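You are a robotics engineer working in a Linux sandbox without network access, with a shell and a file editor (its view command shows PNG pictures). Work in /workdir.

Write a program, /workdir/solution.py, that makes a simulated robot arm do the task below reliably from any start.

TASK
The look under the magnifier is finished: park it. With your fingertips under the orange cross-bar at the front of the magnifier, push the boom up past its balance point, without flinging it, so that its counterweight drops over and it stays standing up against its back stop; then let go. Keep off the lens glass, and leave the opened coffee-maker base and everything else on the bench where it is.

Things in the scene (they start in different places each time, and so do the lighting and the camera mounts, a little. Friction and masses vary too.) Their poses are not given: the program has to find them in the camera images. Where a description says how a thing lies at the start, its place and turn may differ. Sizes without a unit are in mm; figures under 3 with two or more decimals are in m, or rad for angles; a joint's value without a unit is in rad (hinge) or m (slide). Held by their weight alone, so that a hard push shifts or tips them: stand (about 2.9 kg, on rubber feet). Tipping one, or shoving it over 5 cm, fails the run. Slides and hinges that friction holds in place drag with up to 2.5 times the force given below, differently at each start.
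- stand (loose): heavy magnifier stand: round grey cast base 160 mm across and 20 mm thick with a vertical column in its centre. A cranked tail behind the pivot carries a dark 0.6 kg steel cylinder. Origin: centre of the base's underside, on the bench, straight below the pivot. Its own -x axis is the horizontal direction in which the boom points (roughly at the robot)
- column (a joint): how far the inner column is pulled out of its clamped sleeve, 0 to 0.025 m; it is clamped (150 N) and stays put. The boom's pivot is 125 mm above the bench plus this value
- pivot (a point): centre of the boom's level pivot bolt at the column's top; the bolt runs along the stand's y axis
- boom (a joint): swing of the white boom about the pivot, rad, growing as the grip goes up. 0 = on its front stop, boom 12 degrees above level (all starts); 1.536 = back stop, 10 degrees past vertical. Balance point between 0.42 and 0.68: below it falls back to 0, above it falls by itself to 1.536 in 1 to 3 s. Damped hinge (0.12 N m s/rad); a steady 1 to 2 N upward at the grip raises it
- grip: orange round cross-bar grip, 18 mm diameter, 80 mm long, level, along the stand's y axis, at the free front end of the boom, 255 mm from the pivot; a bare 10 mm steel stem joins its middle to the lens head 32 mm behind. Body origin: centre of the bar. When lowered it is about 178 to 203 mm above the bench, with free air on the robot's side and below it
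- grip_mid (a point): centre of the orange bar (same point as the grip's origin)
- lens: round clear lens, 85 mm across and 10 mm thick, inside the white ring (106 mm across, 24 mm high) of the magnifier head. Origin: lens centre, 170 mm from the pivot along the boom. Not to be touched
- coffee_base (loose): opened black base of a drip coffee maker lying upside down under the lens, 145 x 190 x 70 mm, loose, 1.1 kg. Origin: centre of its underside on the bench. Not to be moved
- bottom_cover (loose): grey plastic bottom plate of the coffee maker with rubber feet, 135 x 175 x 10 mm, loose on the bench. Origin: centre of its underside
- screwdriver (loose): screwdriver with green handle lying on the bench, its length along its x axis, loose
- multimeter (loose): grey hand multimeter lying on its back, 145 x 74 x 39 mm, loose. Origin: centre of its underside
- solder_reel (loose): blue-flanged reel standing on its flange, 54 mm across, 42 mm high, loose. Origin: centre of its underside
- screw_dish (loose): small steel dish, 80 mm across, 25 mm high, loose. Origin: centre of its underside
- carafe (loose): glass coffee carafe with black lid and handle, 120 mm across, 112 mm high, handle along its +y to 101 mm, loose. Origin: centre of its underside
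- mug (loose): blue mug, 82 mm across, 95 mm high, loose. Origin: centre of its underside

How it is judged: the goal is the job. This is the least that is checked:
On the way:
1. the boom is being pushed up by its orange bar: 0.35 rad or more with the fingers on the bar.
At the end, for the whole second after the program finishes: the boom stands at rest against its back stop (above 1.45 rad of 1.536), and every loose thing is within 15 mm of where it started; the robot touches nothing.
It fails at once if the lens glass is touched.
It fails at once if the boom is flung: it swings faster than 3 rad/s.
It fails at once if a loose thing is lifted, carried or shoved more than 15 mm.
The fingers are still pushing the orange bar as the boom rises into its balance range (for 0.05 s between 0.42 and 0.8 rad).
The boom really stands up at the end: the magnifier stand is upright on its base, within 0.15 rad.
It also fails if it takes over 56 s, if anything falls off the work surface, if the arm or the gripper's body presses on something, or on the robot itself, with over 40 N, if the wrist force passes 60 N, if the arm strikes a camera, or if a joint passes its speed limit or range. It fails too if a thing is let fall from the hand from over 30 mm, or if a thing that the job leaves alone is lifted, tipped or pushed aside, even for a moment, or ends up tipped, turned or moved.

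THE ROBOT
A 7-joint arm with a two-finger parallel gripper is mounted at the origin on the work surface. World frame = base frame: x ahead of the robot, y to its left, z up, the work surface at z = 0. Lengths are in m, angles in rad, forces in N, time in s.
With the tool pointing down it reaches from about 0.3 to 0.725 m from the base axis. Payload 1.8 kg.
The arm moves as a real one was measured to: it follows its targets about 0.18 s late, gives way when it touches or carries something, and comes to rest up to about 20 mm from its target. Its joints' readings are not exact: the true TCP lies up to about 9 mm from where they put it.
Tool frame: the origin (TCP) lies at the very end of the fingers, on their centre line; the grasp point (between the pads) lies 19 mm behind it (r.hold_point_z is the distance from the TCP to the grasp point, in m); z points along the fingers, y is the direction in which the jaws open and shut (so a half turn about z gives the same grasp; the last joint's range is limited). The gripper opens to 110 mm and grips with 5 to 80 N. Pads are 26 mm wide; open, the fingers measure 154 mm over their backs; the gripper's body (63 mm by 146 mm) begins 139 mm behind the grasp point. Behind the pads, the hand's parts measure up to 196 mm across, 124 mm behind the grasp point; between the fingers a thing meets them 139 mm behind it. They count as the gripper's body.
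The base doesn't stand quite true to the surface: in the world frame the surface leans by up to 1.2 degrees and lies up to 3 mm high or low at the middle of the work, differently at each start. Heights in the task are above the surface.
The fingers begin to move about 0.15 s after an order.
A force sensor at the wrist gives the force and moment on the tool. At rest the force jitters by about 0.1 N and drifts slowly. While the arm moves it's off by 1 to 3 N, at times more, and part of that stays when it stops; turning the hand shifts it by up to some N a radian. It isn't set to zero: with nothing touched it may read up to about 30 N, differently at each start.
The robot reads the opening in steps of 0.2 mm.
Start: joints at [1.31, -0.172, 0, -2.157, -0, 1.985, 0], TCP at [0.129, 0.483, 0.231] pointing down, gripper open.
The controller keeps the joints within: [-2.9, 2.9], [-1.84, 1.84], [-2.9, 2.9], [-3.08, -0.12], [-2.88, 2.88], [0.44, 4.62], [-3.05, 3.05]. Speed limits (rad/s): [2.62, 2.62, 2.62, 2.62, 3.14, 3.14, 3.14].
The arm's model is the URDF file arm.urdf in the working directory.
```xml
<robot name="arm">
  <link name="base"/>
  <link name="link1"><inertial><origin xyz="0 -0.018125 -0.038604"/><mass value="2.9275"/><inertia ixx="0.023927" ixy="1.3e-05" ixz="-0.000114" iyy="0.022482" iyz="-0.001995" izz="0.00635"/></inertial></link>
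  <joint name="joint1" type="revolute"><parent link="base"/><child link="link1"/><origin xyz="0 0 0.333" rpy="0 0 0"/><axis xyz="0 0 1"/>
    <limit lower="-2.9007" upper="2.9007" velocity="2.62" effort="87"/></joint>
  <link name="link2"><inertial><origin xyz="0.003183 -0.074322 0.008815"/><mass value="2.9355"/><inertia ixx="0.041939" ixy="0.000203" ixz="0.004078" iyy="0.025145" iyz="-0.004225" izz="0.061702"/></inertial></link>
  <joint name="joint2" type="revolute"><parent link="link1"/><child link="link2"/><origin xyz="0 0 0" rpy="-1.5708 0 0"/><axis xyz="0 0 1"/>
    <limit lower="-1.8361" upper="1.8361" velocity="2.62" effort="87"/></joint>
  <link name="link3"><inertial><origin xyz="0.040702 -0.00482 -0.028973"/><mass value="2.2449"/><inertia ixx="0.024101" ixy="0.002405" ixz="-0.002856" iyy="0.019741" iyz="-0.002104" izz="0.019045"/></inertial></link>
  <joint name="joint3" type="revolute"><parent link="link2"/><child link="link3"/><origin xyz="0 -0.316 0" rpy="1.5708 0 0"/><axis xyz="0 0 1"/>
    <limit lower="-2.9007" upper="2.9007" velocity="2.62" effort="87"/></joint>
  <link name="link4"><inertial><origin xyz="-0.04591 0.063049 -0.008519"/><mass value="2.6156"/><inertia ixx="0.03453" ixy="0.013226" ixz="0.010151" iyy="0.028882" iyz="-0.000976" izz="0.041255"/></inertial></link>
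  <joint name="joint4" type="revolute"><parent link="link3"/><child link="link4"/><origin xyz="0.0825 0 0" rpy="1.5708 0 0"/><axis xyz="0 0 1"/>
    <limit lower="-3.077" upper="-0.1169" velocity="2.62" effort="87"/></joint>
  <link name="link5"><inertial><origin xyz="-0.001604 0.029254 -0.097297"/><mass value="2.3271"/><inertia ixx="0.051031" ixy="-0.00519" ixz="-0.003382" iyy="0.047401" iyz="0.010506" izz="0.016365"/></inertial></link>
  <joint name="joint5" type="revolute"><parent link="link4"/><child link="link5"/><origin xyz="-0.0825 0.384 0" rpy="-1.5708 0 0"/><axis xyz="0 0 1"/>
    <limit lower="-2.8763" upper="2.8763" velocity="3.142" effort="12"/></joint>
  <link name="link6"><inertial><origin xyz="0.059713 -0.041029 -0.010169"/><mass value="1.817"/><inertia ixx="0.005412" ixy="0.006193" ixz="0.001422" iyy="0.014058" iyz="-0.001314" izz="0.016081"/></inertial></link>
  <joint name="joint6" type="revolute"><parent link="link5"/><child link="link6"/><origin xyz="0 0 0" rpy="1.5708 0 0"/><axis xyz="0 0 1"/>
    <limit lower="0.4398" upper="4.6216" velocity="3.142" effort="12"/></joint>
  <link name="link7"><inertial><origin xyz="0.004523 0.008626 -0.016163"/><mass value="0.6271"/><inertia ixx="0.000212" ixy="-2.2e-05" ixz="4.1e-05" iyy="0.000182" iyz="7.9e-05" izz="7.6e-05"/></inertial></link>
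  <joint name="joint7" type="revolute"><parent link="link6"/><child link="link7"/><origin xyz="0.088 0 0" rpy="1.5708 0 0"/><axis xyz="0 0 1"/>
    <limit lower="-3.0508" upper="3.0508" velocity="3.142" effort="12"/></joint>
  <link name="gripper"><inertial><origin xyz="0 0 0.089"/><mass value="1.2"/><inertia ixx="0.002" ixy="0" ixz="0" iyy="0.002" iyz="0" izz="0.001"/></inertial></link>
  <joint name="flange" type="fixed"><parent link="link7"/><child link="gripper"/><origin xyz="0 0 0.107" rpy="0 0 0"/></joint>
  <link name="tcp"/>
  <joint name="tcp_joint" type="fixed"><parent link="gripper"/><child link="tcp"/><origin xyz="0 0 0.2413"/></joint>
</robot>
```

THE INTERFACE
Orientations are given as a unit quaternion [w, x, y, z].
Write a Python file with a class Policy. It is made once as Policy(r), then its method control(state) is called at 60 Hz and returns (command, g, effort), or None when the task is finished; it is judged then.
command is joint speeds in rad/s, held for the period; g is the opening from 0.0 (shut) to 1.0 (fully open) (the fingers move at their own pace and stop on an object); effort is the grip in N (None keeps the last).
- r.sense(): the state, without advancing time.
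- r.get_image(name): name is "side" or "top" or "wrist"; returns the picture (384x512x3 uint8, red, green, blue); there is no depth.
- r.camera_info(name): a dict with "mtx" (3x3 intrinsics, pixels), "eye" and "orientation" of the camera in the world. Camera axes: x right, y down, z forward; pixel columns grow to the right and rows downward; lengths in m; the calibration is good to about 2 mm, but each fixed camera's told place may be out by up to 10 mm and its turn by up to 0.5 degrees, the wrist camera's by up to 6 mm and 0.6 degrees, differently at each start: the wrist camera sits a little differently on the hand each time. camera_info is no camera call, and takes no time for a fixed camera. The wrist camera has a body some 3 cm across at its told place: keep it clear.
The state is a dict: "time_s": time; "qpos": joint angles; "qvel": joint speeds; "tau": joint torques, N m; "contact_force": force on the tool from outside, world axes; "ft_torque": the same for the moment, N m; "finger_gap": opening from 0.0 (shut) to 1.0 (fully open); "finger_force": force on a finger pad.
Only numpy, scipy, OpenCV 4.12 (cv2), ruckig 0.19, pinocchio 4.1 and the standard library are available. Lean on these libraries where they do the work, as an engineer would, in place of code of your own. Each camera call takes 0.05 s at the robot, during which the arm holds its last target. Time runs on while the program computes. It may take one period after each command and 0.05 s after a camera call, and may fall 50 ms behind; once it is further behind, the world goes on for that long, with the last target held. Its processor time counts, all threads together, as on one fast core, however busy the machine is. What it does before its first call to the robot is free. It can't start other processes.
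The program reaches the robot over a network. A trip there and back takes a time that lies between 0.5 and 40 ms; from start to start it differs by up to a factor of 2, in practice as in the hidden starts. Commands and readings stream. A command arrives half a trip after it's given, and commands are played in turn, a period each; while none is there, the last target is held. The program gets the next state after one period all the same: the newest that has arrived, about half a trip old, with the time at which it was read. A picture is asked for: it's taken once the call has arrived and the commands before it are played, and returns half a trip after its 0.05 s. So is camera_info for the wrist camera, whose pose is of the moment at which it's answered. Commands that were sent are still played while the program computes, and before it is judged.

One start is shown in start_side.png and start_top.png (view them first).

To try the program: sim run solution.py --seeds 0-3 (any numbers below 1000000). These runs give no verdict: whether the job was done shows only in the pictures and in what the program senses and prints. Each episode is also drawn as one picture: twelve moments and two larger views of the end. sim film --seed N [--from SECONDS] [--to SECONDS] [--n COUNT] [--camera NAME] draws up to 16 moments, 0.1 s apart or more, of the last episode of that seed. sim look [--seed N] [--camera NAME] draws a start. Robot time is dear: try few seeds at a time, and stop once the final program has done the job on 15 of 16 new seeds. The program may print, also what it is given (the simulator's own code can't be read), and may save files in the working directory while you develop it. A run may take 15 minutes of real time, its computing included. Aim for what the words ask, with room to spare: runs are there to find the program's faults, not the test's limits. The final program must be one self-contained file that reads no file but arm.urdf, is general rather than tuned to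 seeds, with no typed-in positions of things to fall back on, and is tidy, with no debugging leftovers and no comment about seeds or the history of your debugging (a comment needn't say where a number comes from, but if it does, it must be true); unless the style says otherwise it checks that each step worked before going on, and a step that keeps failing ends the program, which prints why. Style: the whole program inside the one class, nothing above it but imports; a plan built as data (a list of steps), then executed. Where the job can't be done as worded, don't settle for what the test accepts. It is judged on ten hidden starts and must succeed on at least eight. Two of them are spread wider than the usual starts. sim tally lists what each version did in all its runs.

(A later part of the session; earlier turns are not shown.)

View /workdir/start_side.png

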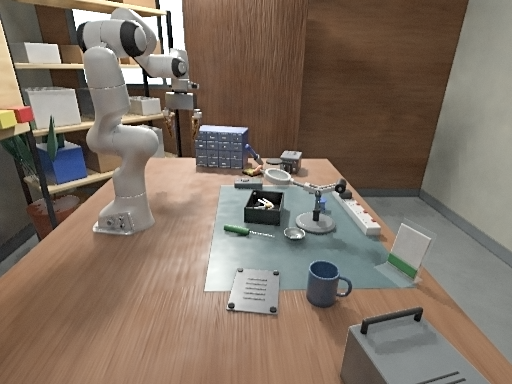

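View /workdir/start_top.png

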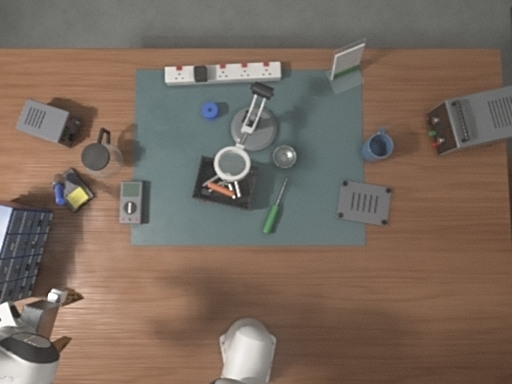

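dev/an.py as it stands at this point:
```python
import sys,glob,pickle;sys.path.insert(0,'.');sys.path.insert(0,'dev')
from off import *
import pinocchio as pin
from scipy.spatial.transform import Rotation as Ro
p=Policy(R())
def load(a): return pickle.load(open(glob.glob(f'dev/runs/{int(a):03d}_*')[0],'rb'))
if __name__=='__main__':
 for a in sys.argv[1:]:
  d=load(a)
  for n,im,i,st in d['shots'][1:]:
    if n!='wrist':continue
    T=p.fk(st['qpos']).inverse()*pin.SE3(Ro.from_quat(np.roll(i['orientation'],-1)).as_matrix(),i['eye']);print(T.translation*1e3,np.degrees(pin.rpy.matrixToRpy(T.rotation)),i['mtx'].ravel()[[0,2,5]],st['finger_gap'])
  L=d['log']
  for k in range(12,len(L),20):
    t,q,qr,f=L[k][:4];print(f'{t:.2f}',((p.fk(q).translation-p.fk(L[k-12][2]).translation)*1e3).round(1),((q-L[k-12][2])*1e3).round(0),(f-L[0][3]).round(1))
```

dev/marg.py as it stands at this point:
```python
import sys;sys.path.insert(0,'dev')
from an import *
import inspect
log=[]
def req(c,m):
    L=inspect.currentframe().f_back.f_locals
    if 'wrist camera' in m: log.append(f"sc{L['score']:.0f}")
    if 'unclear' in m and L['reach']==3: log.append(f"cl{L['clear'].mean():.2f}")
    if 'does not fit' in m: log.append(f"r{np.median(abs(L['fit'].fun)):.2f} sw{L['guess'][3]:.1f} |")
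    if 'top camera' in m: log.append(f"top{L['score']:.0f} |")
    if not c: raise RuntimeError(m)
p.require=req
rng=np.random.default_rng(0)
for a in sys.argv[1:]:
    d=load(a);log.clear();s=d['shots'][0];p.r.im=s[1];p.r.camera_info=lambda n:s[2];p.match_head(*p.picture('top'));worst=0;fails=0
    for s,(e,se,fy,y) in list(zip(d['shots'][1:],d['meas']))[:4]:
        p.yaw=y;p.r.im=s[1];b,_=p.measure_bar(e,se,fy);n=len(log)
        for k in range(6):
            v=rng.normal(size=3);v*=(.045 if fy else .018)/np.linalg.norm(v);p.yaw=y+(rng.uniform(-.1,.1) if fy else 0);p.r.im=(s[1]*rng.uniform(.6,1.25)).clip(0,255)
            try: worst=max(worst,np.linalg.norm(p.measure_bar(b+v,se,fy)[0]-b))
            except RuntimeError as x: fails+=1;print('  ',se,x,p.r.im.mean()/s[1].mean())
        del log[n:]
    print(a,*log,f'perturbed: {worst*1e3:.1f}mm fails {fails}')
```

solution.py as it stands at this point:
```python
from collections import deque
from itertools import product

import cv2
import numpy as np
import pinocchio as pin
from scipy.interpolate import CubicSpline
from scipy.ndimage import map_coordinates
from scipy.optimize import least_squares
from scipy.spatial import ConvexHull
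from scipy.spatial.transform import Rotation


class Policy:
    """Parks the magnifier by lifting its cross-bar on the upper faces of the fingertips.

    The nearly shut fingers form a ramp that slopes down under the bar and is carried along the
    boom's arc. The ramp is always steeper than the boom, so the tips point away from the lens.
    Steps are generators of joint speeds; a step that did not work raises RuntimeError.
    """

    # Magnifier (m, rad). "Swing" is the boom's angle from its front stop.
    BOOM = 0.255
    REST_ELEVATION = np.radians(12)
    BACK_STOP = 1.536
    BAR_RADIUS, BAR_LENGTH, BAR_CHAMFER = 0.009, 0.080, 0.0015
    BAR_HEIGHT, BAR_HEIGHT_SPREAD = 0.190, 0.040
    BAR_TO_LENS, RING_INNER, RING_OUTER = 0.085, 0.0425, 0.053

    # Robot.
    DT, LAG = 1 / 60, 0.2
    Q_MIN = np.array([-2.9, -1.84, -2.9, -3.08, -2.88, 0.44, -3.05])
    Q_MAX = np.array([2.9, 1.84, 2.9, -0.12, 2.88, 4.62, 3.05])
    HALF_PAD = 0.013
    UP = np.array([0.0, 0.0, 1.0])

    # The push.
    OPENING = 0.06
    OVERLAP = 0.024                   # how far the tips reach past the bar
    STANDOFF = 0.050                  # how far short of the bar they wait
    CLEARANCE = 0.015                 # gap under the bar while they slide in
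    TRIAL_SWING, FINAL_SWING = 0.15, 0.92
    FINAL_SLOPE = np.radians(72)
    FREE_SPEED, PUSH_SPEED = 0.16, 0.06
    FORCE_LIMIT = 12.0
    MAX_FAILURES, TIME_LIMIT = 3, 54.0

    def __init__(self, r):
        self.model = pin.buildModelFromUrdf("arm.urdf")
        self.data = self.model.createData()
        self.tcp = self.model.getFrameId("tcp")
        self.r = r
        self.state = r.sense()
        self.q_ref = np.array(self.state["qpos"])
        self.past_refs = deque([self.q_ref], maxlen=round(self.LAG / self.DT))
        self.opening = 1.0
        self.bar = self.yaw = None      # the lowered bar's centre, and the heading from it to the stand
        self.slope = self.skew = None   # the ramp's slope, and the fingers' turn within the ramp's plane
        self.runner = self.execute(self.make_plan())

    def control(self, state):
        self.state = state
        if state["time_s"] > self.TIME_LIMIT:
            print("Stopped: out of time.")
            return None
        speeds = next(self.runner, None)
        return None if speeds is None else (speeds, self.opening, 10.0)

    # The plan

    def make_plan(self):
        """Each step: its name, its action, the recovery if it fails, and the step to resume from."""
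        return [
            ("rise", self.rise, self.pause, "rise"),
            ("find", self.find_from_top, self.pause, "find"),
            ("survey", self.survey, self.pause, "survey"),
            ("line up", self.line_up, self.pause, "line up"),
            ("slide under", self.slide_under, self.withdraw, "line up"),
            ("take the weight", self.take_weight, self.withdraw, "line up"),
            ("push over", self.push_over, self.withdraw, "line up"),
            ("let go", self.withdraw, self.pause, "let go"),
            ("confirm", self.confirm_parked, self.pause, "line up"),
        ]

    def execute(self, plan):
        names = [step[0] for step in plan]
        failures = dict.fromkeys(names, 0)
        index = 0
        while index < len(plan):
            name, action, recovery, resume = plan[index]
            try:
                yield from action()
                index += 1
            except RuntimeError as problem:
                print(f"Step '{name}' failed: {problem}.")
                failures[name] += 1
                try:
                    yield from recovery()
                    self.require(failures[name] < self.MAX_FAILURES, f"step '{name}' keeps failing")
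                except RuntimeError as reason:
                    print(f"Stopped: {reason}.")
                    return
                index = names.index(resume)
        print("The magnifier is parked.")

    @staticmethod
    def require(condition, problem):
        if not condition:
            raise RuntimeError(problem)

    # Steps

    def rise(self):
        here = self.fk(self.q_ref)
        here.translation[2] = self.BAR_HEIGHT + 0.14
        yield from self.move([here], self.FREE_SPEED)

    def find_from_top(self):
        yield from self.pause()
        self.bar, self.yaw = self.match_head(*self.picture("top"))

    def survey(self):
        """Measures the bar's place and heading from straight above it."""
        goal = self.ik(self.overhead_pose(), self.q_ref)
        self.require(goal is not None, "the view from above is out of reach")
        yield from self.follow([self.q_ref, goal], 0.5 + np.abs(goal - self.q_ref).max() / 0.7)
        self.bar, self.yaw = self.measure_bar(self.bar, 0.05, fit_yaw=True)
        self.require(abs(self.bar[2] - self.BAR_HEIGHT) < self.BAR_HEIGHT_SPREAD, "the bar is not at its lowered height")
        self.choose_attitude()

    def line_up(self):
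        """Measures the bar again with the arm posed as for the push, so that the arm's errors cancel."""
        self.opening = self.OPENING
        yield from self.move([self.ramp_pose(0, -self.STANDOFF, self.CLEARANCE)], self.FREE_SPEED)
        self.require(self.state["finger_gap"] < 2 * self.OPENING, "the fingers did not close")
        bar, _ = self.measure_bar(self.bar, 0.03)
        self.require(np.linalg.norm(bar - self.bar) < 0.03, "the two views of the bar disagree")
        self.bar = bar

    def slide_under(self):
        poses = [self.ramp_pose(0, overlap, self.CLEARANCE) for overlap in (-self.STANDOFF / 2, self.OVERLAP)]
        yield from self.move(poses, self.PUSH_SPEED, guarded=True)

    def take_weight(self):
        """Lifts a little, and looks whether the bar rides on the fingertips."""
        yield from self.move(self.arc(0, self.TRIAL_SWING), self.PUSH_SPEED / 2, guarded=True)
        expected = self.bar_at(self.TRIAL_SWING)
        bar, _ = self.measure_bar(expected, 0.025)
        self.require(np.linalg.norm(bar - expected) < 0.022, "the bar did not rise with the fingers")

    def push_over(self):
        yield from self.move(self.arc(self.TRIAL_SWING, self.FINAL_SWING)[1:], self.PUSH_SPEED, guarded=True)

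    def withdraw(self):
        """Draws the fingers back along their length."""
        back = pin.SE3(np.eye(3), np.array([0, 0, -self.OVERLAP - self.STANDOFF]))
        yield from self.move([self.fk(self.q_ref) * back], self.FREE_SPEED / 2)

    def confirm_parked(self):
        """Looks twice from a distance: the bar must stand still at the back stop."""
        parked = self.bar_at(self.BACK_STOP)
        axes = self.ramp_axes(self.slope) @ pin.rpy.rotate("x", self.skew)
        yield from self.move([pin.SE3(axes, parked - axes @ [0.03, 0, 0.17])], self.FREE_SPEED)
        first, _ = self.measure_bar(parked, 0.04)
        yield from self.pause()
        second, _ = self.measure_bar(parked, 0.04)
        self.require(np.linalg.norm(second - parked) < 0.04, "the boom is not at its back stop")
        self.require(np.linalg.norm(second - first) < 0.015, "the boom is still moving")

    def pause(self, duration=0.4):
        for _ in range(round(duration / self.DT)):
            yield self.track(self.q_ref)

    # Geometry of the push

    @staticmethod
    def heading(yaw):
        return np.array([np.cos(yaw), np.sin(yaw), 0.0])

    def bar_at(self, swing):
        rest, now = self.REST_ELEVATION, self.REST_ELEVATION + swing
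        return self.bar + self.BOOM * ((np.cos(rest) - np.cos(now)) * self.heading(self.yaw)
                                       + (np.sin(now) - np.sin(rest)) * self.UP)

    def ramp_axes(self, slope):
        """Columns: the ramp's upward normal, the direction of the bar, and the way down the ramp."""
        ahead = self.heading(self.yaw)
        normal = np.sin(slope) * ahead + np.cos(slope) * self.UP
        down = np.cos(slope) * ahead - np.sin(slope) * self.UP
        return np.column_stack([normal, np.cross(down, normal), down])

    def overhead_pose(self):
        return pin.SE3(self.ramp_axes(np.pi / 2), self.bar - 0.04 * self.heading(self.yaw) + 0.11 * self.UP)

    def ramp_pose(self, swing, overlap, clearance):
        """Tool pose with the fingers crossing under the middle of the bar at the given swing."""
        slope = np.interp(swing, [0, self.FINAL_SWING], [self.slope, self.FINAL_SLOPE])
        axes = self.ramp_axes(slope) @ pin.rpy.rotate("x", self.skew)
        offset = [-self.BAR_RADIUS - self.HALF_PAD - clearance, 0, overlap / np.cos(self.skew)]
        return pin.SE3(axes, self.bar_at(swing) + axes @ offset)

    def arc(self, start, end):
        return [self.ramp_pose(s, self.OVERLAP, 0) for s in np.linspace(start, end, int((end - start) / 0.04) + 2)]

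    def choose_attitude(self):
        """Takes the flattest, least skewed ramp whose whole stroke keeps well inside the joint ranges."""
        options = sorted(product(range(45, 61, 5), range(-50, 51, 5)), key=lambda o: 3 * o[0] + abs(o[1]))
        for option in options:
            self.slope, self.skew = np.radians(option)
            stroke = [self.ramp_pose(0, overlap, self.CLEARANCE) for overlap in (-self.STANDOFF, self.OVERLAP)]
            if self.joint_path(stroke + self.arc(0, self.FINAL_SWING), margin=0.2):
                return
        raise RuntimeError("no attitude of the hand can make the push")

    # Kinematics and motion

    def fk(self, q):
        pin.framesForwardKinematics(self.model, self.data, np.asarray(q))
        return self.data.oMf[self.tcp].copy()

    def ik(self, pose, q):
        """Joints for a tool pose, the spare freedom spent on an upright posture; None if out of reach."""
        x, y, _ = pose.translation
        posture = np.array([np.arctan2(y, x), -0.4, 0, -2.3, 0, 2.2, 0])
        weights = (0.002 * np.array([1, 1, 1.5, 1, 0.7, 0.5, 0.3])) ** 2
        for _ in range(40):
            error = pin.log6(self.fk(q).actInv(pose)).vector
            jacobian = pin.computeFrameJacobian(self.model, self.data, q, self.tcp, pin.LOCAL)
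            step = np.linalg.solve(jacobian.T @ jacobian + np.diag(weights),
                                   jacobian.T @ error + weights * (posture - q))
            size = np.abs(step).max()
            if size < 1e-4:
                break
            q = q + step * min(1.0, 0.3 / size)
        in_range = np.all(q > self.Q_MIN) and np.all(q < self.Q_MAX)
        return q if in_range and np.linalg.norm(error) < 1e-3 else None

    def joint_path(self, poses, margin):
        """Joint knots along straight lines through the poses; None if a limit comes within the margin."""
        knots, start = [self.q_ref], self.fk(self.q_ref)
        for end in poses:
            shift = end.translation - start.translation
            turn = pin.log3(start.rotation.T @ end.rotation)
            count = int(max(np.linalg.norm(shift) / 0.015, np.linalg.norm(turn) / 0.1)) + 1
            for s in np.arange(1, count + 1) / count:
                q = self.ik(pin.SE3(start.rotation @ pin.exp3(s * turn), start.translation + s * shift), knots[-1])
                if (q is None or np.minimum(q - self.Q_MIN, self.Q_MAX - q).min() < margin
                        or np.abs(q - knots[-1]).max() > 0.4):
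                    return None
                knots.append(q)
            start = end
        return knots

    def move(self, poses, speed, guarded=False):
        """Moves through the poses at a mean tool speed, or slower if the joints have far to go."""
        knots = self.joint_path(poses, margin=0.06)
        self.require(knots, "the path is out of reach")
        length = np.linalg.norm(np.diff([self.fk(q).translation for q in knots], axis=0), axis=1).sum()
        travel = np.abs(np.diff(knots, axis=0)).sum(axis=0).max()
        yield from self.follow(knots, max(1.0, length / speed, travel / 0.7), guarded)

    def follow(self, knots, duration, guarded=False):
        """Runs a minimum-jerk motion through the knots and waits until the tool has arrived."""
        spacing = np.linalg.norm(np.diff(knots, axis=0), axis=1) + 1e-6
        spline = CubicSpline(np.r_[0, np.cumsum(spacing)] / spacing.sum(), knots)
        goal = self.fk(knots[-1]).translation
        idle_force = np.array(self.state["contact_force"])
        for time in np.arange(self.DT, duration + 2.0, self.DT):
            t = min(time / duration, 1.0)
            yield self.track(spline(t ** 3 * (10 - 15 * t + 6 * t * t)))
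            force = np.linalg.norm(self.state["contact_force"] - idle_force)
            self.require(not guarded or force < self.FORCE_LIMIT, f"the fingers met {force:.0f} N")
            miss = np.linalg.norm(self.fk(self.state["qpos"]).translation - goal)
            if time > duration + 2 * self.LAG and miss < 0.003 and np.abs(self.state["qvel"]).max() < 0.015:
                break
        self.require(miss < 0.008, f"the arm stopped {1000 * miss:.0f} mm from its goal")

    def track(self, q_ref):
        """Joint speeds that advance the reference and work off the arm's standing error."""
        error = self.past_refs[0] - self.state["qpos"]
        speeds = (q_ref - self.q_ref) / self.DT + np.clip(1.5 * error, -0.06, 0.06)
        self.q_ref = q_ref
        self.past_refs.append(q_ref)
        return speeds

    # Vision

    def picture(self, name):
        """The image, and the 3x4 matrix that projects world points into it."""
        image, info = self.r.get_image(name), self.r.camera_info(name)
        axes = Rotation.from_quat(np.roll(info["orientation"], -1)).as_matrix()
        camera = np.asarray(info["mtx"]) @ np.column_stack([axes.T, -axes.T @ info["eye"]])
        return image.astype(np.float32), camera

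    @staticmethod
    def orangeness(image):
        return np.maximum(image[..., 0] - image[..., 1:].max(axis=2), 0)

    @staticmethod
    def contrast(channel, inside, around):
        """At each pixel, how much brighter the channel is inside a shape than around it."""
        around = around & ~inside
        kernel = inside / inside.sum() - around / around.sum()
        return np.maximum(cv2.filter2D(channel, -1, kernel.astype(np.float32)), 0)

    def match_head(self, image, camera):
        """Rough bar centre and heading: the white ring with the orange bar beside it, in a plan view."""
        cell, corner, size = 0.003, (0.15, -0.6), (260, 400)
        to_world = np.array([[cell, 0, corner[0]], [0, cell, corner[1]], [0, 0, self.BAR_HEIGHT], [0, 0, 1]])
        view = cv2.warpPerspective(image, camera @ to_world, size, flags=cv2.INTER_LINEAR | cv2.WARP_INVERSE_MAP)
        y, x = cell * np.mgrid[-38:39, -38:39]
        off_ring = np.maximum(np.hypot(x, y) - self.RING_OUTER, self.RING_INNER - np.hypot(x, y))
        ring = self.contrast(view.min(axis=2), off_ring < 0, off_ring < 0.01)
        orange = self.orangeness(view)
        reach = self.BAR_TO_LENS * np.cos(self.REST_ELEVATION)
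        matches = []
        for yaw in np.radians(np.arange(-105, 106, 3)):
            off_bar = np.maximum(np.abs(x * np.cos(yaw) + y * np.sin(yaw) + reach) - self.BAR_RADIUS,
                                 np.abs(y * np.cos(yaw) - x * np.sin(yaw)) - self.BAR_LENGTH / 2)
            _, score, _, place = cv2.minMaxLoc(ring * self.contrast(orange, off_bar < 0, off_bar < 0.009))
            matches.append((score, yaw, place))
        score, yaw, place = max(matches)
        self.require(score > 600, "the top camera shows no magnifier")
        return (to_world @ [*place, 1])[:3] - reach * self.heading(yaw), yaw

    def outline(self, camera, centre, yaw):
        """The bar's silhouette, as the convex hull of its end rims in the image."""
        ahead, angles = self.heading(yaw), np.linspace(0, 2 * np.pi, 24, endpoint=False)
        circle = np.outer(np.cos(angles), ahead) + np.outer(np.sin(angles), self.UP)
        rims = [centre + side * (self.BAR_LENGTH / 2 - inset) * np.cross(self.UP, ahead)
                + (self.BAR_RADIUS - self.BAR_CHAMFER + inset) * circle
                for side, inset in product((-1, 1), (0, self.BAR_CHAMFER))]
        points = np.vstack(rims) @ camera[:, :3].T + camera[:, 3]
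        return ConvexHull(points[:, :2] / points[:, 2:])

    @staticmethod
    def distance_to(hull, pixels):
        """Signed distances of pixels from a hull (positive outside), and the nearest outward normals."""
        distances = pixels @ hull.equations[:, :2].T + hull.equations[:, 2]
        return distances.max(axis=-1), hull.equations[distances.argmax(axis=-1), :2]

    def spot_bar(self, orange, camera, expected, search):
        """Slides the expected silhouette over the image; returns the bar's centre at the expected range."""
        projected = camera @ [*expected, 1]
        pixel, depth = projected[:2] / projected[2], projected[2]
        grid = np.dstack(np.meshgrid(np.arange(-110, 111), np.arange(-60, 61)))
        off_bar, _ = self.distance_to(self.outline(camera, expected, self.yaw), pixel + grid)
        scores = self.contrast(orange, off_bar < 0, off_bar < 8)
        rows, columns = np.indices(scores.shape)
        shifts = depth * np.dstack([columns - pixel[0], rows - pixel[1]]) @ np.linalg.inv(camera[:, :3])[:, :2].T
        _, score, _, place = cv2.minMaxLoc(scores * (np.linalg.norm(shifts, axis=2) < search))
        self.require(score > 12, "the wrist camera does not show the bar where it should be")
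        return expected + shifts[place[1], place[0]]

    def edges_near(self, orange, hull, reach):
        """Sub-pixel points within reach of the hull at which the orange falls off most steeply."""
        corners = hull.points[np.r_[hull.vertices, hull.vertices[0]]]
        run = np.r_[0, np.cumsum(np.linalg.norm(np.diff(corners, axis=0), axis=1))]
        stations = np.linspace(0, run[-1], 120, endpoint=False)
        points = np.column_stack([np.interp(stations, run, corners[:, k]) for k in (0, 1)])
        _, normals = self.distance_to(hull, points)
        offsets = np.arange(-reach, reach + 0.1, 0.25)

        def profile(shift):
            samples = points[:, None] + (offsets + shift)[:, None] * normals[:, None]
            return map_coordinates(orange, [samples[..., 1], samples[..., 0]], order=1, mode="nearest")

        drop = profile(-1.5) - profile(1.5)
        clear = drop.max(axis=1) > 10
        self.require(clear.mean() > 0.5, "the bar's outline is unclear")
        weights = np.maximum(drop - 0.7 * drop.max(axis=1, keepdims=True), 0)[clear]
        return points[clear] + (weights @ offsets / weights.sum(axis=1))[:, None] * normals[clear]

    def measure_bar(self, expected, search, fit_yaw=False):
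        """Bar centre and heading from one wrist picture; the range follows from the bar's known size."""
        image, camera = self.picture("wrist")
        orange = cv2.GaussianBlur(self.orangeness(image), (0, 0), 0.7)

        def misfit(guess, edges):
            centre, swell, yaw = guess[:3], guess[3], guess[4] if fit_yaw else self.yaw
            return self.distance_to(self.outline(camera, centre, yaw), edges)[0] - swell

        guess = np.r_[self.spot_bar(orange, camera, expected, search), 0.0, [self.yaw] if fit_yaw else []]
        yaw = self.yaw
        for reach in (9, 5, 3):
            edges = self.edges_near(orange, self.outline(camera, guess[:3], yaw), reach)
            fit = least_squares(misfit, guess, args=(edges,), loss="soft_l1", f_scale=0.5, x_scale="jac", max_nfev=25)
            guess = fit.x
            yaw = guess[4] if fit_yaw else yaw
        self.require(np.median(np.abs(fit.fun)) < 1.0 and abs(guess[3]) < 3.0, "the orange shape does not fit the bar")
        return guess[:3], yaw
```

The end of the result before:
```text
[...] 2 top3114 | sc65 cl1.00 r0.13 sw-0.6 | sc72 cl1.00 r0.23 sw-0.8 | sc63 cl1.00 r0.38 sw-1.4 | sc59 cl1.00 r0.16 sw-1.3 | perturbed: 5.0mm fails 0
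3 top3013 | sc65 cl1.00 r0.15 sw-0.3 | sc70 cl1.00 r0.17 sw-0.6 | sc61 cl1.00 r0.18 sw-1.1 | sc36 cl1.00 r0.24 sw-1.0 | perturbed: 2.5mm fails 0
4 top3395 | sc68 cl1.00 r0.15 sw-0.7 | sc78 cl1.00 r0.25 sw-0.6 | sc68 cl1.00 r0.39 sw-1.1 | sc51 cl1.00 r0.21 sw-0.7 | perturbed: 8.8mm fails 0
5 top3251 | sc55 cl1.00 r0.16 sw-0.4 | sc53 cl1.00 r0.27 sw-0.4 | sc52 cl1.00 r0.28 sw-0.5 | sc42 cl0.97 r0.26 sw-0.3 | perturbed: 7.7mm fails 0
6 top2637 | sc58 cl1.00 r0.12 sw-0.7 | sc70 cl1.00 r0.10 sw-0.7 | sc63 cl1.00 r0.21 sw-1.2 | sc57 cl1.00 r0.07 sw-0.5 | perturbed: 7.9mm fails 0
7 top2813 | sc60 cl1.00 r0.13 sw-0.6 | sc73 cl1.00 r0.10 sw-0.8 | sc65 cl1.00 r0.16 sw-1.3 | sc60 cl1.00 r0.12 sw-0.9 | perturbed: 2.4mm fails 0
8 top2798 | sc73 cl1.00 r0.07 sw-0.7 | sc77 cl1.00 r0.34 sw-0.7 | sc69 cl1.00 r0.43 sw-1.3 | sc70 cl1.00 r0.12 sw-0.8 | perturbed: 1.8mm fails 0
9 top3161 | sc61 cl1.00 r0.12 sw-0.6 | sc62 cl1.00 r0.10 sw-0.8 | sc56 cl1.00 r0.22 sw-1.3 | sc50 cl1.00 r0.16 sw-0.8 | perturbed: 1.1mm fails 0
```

```bash
cd /workdir; sed -i 's/self.measure_bar(self.bar, 0.05, fit_yaw=True)/self.measure_bar(self.bar, 0.07, fit_yaw=True)/; s/self.require(miss < 0.008,/self.require(miss < 0.010,/' solution.py
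sed -i 's/b,_=p.measure_bar(e,se,fy);n=len(log)/se=.07 if fy else se;b,_=p.measure_bar(e,se,fy);n=len(log);worst=0/; s/v\*=(.045 if/v*=(.06 if/; s/del log\[n:\]/del log[n:];log.append(f"w{worst*1e3:.1f} ||")/' dev/marg.py; python3 dev/marg.py 2 3 4 5 6 7 8 9
cat solution.py dev/wrap.py > dev/fault.py; cat >> dev/fault.py <<'E'
_B2 = Policy
class Policy(_B2):
    tries = 0
    def line_up(s):
        if s.tries: s.bar = s.good
        yield from super().line_up()
        s.tries += 1; s.good = s.bar.copy()
        if s.tries == 1: s.bar = s.bar - 0.04 * s.ramp_axes(s.slope)[:, 2]
    def withdraw(s):
        s.bar = s.good
        yield from super().withdraw()
E
sim run dev/fault.py --seeds 106
```

```text
2 top3114 | sc65 cl1.00 r0.13 sw-0.6 | w7.9 || sc72 cl1.00 r0.23 sw-0.8 | w1.6 || sc63 cl1.00 r0.38 sw-1.4 | w0.3 || sc59 cl1.00 r0.16 sw-1.3 | w3.6 || perturbed: 3.6mm fails 0
3 top3013 | sc65 cl1.00 r0.15 sw-0.3 | w10.9 || sc70 cl1.00 r0.17 sw-0.6 | w2.5 || sc61 cl1.00 r0.18 sw-1.1 | w1.7 || sc36 cl1.00 r0.24 sw-1.0 | w1.1 || perturbed: 1.1mm fails 0
4 top3395 | sc68 cl1.00 r0.15 sw-0.7 | w0.5 || sc78 cl1.00 r0.25 sw-0.6 | w3.8 || sc68 cl1.00 r0.39 sw-1.1 | w0.0 || sc51 cl1.00 r0.21 sw-0.7 | w8.8 || perturbed: 8.8mm fails 0
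5 top3251 | sc55 cl1.00 r0.16 sw-0.4 | w13.2 || sc53 cl1.00 r0.27 sw-0.4 | w7.7 || sc52 cl1.00 r0.28 sw-0.5 | w1.5 || sc42 cl0.97 r0.26 sw-0.3 | w6.0 || perturbed: 6.0mm fails 0
6 top2637 | sc58 cl1.00 r0.12 sw-0.7 | w0.4 || sc70 cl1.00 r0.10 sw-0.7 | w0.6 || sc63 cl1.00 r0.21 sw-1.2 | w0.9 || sc57 cl1.00 r0.07 sw-0.5 | w7.9 || perturbed: 7.9mm fails 0
7 top2813 | sc60 cl1.00 r0.13 sw-0.6 | w3.3 || sc73 cl1.00 r0.10 sw-0.8 | w0.1 || sc65 cl1.00 r0.16 sw-1.3 | w0.5 || sc60 cl1.00 r0.12 sw-0.9 | w2.4 || perturbed: 2.4mm fails 0
8 top2798 | sc73 cl1.00 r0.07 sw-0.7 | w0.2 || sc77 cl1.00 r0.34 sw-0.7 | w0.9 || sc69 cl1.00 r0.43 sw-1.3 | w0.1 || sc70 cl1.00 r0.12 sw-0.8 | w1.8 || perturbed: 1.8mm fails 0
9 top3161 | sc61 cl1.00 r0.12 sw-0.6 | w0.4 || sc62 cl1.00 r0.10 sw-0.8 | w1.1 || sc56 cl1.00 r0.22 sw-1.3 | w0.4 || sc50 cl1.00 r0.16 sw-0.8 | w0.0 || perturbed: 0.0mm fails 0
seed 106: ran (29.99 s, 1.2 s of it while the program computed)
  peaks (forces smoothed over 0.04 s; joint_speed as a share of its limit): {'wrist_N': 2.19, 'joint_speed': 0.47}
  printed:
    t=5.8 bar [ 0.5015 -0.0646  0.2076] vs expected mm [ 0.8 -3.9 17.6] yaw -10.6
    t=9.0 bar [ 0.5029 -0.0573  0.2058] vs expected mm [ 1.4  7.3 -1.8] yaw -10.6
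    t=13.0 bar [ 0.4947 -0.0504  0.2287] vs expected mm [  9.1   3.8 -42.1] yaw -10.6
    Step 'take the weight' failed: the bar did not rise with the fingers.
    t=16.7 bar [ 0.5034 -0.0577  0.2053] vs expected mm [ 0.6 -0.4 -0.5] yaw -10.6
    t=21.1 bar [ 0.5115 -0.0611  0.2458] vs expected mm [-2.5 -1.5  3.8] yaw -10.6
    t=28.0 bar [ 0.788  -0.1098  0.4178] vs expected mm [-4.2  1.7 14.4] yaw -10.6
    t=28.5 bar [ 0.788  -0.1099  0.4176] vs expected mm [-4.2  1.6 14.2] yaw -10.6
    The magnifier is parked.
    dev/runs/010_383.pk [ 45. -30.]
seed 106 drawn, picture: /workdir/pics/film_12_106.png
1 run
```

```bash
cd /workdir; sed -i 's/for reach in (9, 5, 3):/for reach in (14, 10, 7, 5, 3):/' solution.py; python3 dev/marg.py 2 3 4 5 6 7 8 9 | sed 's/sc[0-9]* cl[0-9.]* //g'
python3 - <<'E'
import sys;sys.path.insert(0,'dev')
from an import *
d=load(10);s=d['shots'][3];e,se,fy,p.yaw=d['meas'][2];p.r.im=s[1];p.r.camera_info=lambda n:s[2]
try: print(p.measure_bar(e,se)[0])
except RuntimeError as x: print(x)
E
```

```text
2 top3114 | r0.13 sw-0.6 | w4.9 || r0.23 sw-0.8 | w1.5 || r0.38 sw-1.4 | w0.2 || r0.16 sw-1.3 | w3.6 || perturbed: 3.6mm fails 0
3 top3013 | r0.15 sw-0.3 | w1.0 || r0.17 sw-0.7 | w2.6 || r0.19 sw-1.1 | w1.8 || r0.24 sw-1.0 | w1.1 || perturbed: 1.1mm fails 0
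4 top3395 | r0.15 sw-0.7 | w0.5 || r0.25 sw-0.6 | w3.8 || r0.39 sw-1.1 | w0.0 || r0.21 sw-0.7 | w8.8 || perturbed: 8.8mm fails 0
5 top3251 | r0.16 sw-0.4 | w0.3 || r0.27 sw-0.4 | w7.7 || r0.28 sw-0.5 | w1.5 || r0.26 sw-0.3 | w5.2 || perturbed: 5.2mm fails 0
6 top2637 | r0.11 sw-0.7 | w0.2 || r0.10 sw-0.7 | w0.6 || r0.22 sw-1.2 | w0.8 || r0.07 sw-0.5 | w7.9 || perturbed: 7.9mm fails 0
7 top2813 | r0.13 sw-0.6 | w0.2 || r0.10 sw-0.8 | w0.1 || r0.16 sw-1.3 | w0.5 || r0.12 sw-0.9 | w2.2 || perturbed: 2.2mm fails 0
8 top2798 | r0.07 sw-0.7 | w0.2 || r0.33 sw-0.7 | w1.0 || r0.43 sw-1.3 | w0.1 || r0.12 sw-0.8 | w1.8 || perturbed: 1.8mm fails 0
9 top3161 | r0.12 sw-0.6 | w0.4 || r0.10 sw-0.8 | w1.1 || r0.22 sw-1.3 | w0.4 || r0.16 sw-0.8 | w0.0 || perturbed: 0.0mm fails 0
[ 0.494 -0.049  0.232]
```

```bash
cd /workdir; sim run solution.py --seeds 2000-2007
```

```text
seed 2000: ran (22.4 s, 0.85 s of it while the program computed)
  peaks (forces smoothed over 0.04 s; joint_speed as a share of its limit): {'wrist_N': 1.81, 'joint_speed': 0.46}
  printed:
    The magnifier is parked.
seed 2001: ran (22.81 s, 0.77 s of it while the program computed)
  peaks (forces smoothed over 0.04 s; joint_speed as a share of its limit): {'wrist_N': 1.8, 'joint_speed': 0.45}
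  printed:
    The magnifier is parked.
seed 2002: ran (21.52 s, 0.8 s of it while the program computed)
  peaks (forces smoothed over 0.04 s; joint_speed as a share of its limit): {'wrist_N': 1.8, 'joint_speed': 0.45}
  printed:
    The magnifier is parked.
seed 2003: ran (23.07 s, 0.81 s of it while the program computed)
  peaks (forces smoothed over 0.04 s; joint_speed as a share of its limit): {'wrist_N': 1.61, 'joint_speed': 0.46}
  printed:
    The magnifier is parked.
seed 2004: ran (22.72 s, 0.81 s of it while the program computed)
  peaks (forces smoothed over 0.04 s; joint_speed as a share of its limit): {'wrist_N': 1.59, 'joint_speed': 0.47}
  printed:
    The magnifier is parked.
seed 2005: ran (22.12 s, 0.79 s of it while the program computed)
  peaks (forces smoothed over 0.04 s; joint_speed as a share of its limit): {'wrist_N': 1.62, 'joint_speed': 0.46}
  printed:
    The magnifier is parked.
seed 2006: ran (22.1 s, 0.77 s of it while the program computed)
  peaks (forces smoothed over 0.04 s; joint_speed as a share of its limit): {'wrist_N': 1.53, 'joint_speed': 0.46}
  printed:
    The magnifier is parked.
seed 2007: ran (23.27 s, 0.78 s of it while the program computed)
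  peaks (forces smoothed over 0.04 s; joint_speed as a share of its limit): {'wrist_N': 1.6, 'joint_speed': 0.47}
  printed:
    The magnifier is parked.
seed 2000 drawn, picture: /workdir/pics/film_20_2000.png
seed 2001 drawn, picture: /workdir/pics/film_20_2001.png
seed 2002 drawn, picture: /workdir/pics/film_20_2002.png
seed 2003 drawn, picture: /workdir/pics/film_20_2003.png
seed 2004 drawn, picture: /workdir/pics/film_20_2004.png
seed 2005 drawn, picture: /workdir/pics/film_20_2005.png
seed 2006 drawn, picture: /workdir/pics/film_20_2006.png
seed 2007 drawn, picture: /workdir/pics/film_20_2007.png
8 run
```

```bash
cd /workdir; sim run solution.py --seeds 2008-2015
cat > dev/cmp.py <<'E'
import cv2,numpy as np,glob,subprocess
T=[]
for s in range(2000,2016):
    f=cv2.imread(glob.glob(f'pics/film_*_{s}.png')[0]);end=cv2.resize(f[675:,600:],(512,384),interpolation=cv2.INTER_AREA)
    st=cv2.imread(subprocess.run(f'sim look --seed {s} --camera top',shell=True,capture_output=True,text=True).stdout.split()[-1])
    g=lambda x:cv2.cvtColor(x,cv2.COLOR_BGR2GRAY)
    T.append(np.hstack([end[30:260,90:430],np.dstack([g(end),g(end),g(st)])[30:260,90:430]]))
T+=[T[0]*0]*2
cv2.imwrite('dev/m.png',np.vstack([np.hstack(T[k:k+3]) for k in range(0,18,3)]))
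E
python3 dev/cmp.py
```

View /workdir/dev/m.png

```text
seed 2008: ran (20.82 s, 0.8 s of it while the program computed)
  peaks (forces smoothed over 0.04 s; joint_speed as a share of its limit): {'wrist_N': 1.86, 'joint_speed': 0.46}
  printed:
    The magnifier is parked.
seed 2009: ran (24.58 s, 0.77 s of it while the program computed)
  peaks (forces smoothed over 0.04 s; joint_speed as a share of its limit): {'wrist_N': 1.51, 'joint_speed': 0.47}
  printed:
    The magnifier is parked.
seed 2010: ran (23.92 s, 0.81 s of it while the program computed)
  peaks (forces smoothed over 0.04 s; joint_speed as a share of its limit): {'wrist_N': 1.75, 'joint_speed': 0.46}
  printed:
    The magnifier is parked.
seed 2011: ran (22.81 s, 0.82 s of it while the program computed)
  peaks (forces smoothed over 0.04 s; joint_speed as a share of its limit): {'wrist_N': 1.68, 'joint_speed': 0.46}
  printed:
    The magnifier is parked.
seed 2012: ran (22.33 s, 0.79 s of it while the program computed)
  peaks (forces smoothed over 0.04 s; joint_speed as a share of its limit): {'wrist_N': 1.57, 'joint_speed': 0.46}
  printed:
    The magnifier is parked.
seed 2013: ran (23.07 s, 0.81 s of it while the program computed)
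  peaks (forces smoothed over 0.04 s; joint_speed as a share of its limit): {'wrist_N': 1.87, 'joint_speed': 0.47}
  printed:
    The magnifier is parked.
seed 2014: ran (23.79 s, 0.84 s of it while the program computed)
  peaks (forces smoothed over 0.04 s; joint_speed as a share of its limit): {'wrist_N': 1.59, 'joint_speed': 0.47}
  printed:
    The magnifier is parked.
seed 2015: ran (23.32 s, 0.78 s of it while the program computed)
  peaks (forces smoothed over 0.04 s; joint_speed as a share of its limit): {'wrist_N': 1.63, 'joint_speed': 0.46}
  printed:
    The magnifier is parked.
seed 2008 drawn, picture: /workdir/pics/film_28_2008.png
seed 2009 drawn, picture: /workdir/pics/film_28_2009.png
seed 2010 drawn, picture: /workdir/pics/film_28_2010.png
seed 2011 drawn, picture: /workdir/pics/film_28_2011.png
seed 2012 drawn, picture: /workdir/pics/film_28_2012.png
seed 2013 drawn, picture: /workdir/pics/film_28_2013.png
seed 2014 drawn, picture: /workdir/pics/film_28_2014.png
seed 2015 drawn, picture: /workdir/pics/film_28_2015.png
8 run
```

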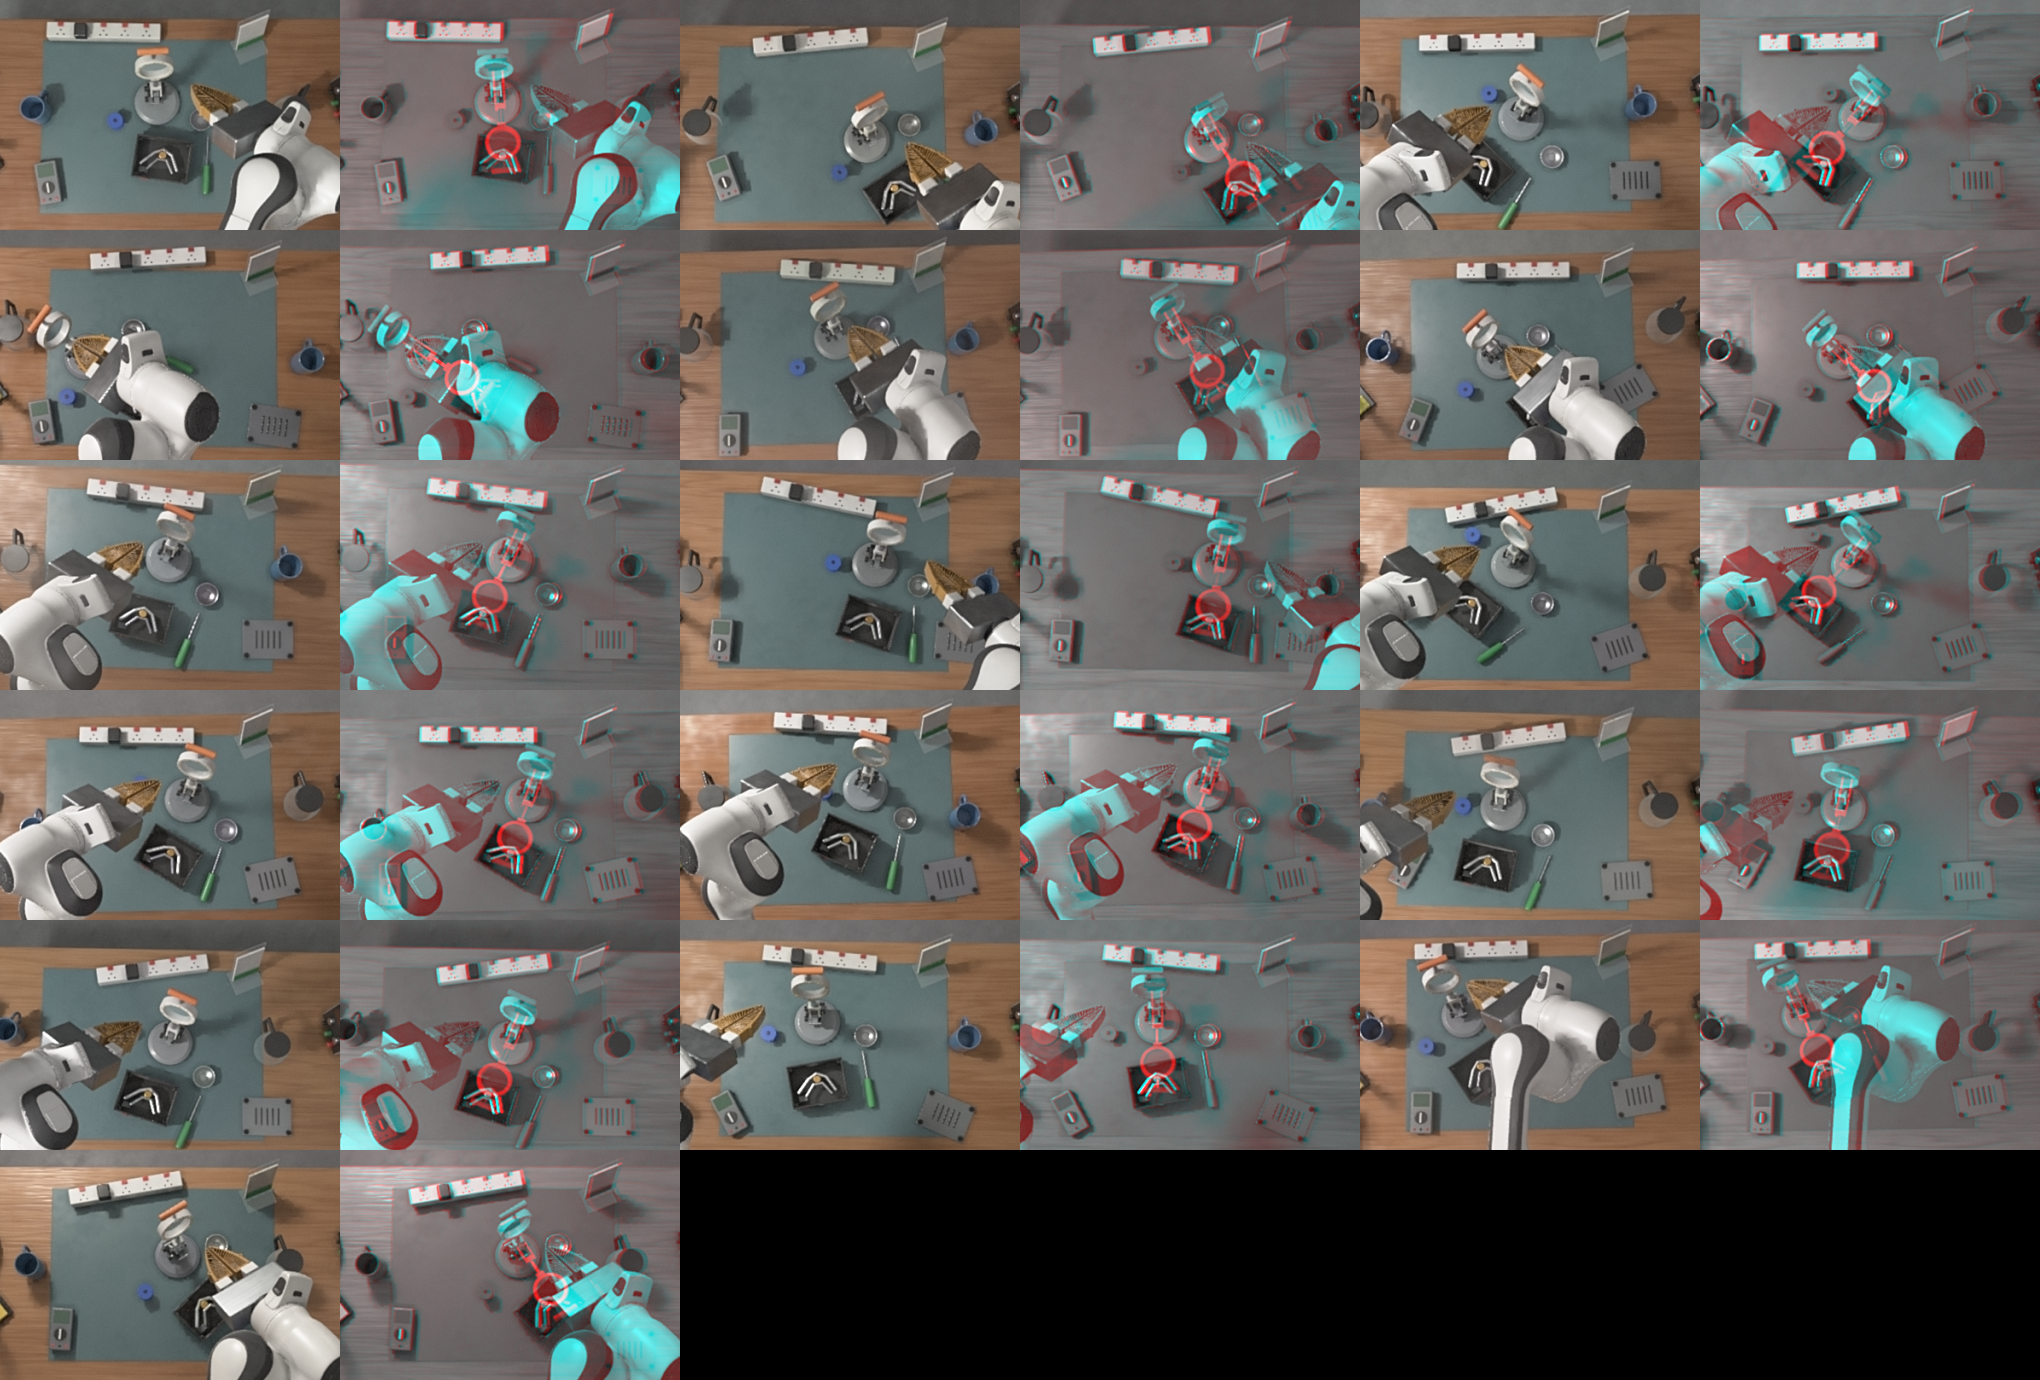

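```bash
cd /workdir; f=$(sim film --seed 2 --from 15.7 --to 16.5 --n 9 --camera side | awk '{print $2}'); python3 - $f <<'E'
import cv2,sys,numpy as np
m=cv2.imread(sys.argv[1]);W=m.shape[1]//4;H=W*3//4;print(m.shape)
T=[cv2.resize(m[(k//4)*H:(k//4+1)*H,(k%4)*W:(k%4+1)*W][int(H*.25):int(H*.7),int(W*.45):int(W*.8)],(420,405),interpolation=cv2.INTER_CUBIC) for k in range(8)]
cv2.imwrite('dev/m.png',np.vstack([np.hstack(T[:4]),np.hstack(T[4:])]))
E
sim tally; rm -rf __pycache__; grep -n -i "seed\|debug" solution.py; head -14 solution.py
```

View /workdir/dev/m.png

```text
(900, 1200, 3)
version 1, dev/probe0.py: 1 runs, on seeds 0; peak wrist force 0 N, highest fall 0 mm, largest shift of a thing to be left alone 0 mm
version 2, dev/d.py: 2 runs, on seeds 2,4; peak wrist force 1 N, highest fall 0 mm, largest shift of a thing to be left alone 0 mm
version 3, dev/d.py: 8 runs, on seeds 2,4,100-105; peak wrist force 2 N, highest fall 0 mm, largest shift of a thing to be left alone 0 mm
version 4, dev/fault.py: 1 runs, on seeds 106; peak wrist force 2 N, highest fall 0 mm, largest shift of a thing to be left alone 0 mm
version 5, solution.py as it stands: 16 runs, on seeds 2000-2015; peak wrist force 2 N, highest fall 0 mm, largest shift of a thing to be left alone 0 mm
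from collections import deque
from itertools import product

import cv2
import numpy as np
import pinocchio as pin
from scipy.interpolate import CubicSpline
from scipy.ndimage import map_coordinates
from scipy.optimize import least_squares
from scipy.spatial import ConvexHull
from scipy.spatial.transform import Rotation


class Policy:
```

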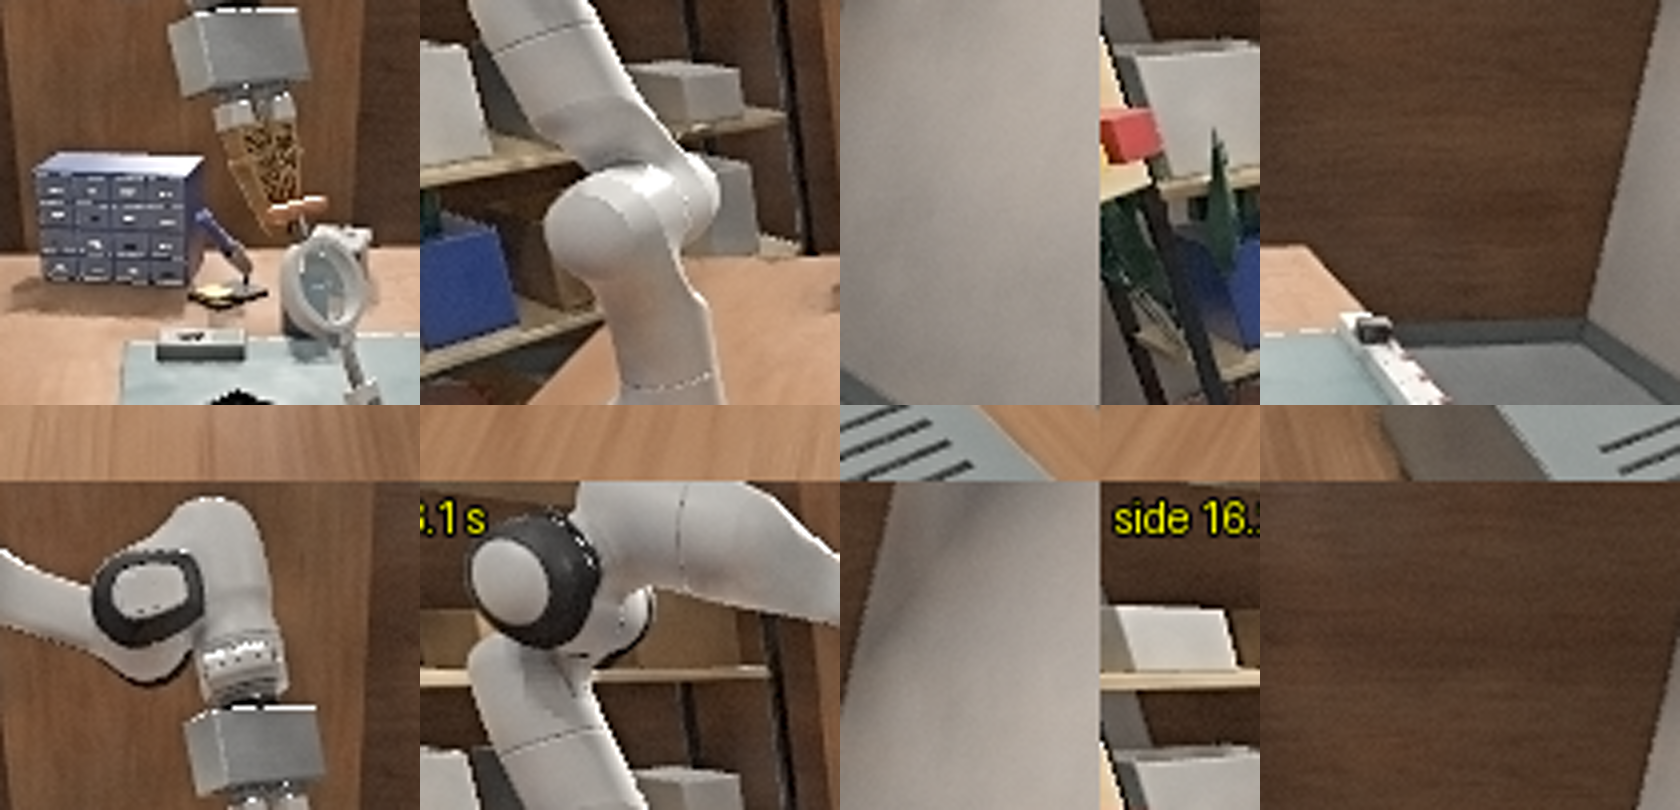

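```bash
cd /workdir; python3 - $(ls -t pics/part_*_2.png | head -1) <<'E'
import cv2,sys,numpy as np
m=cv2.imread(sys.argv[1]);W,H=400,300
T=[cv2.resize(m[(k//3)*H:(k//3+1)*H,(k%3)*W:(k%3+1)*W][80:200,180:280],(400,480),interpolation=cv2.INTER_CUBIC) for k in range(8)]
cv2.imwrite('dev/m.png',np.vstack([np.hstack(T[:4]),np.hstack(T[4:])]))
E
```

View /workdir/dev/m.png

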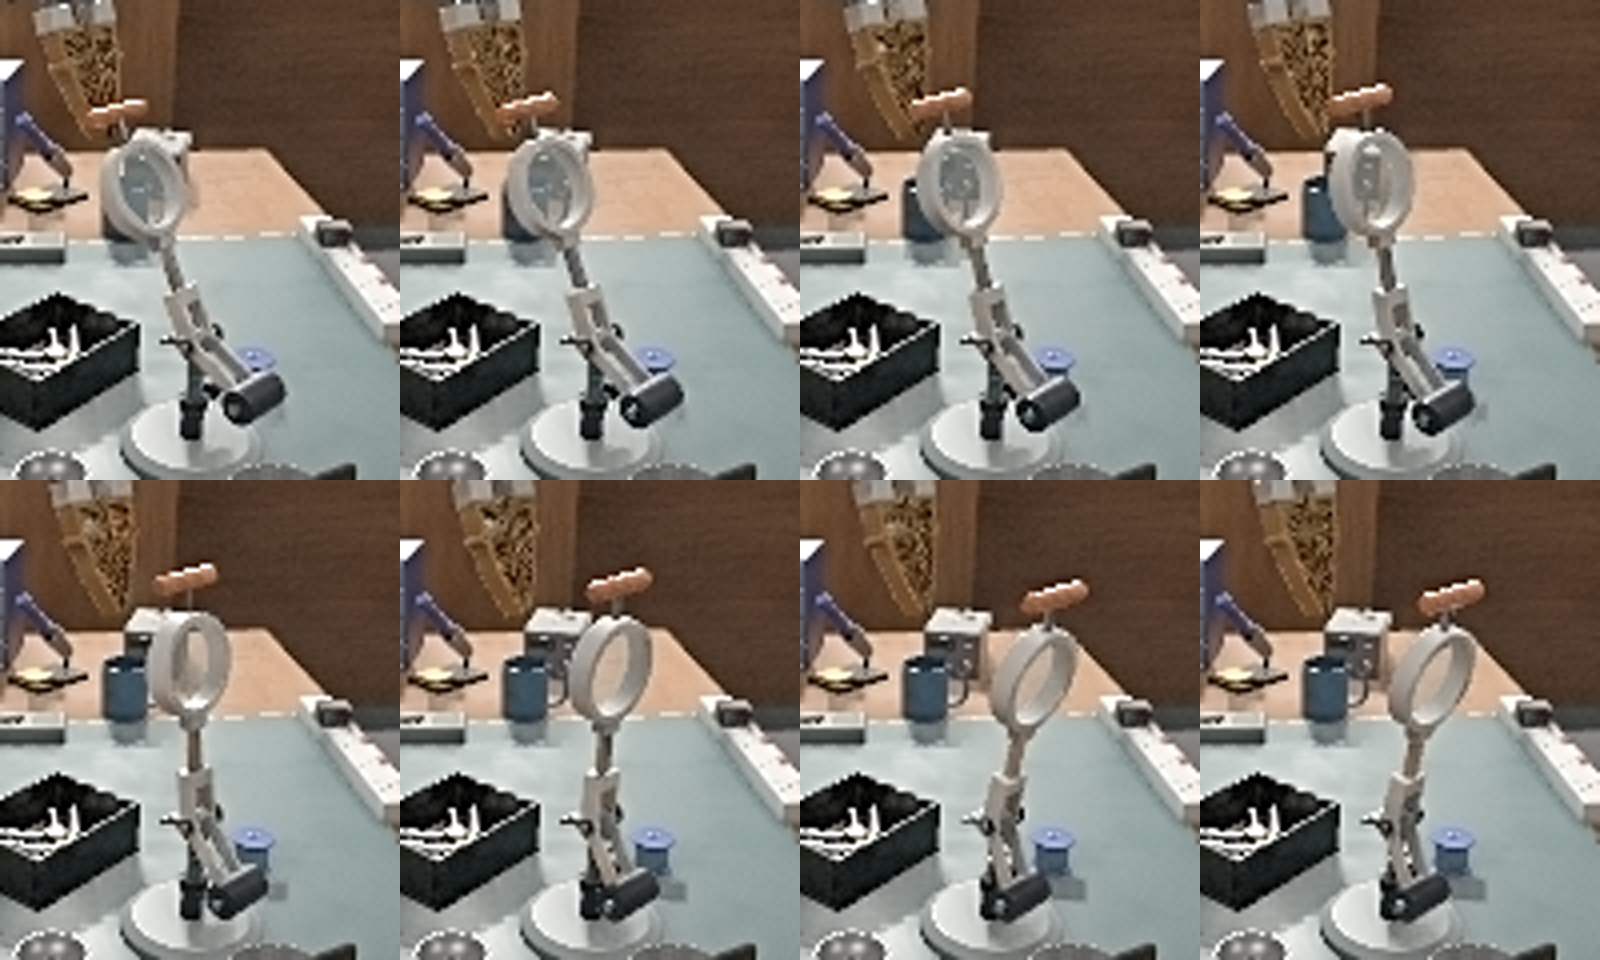

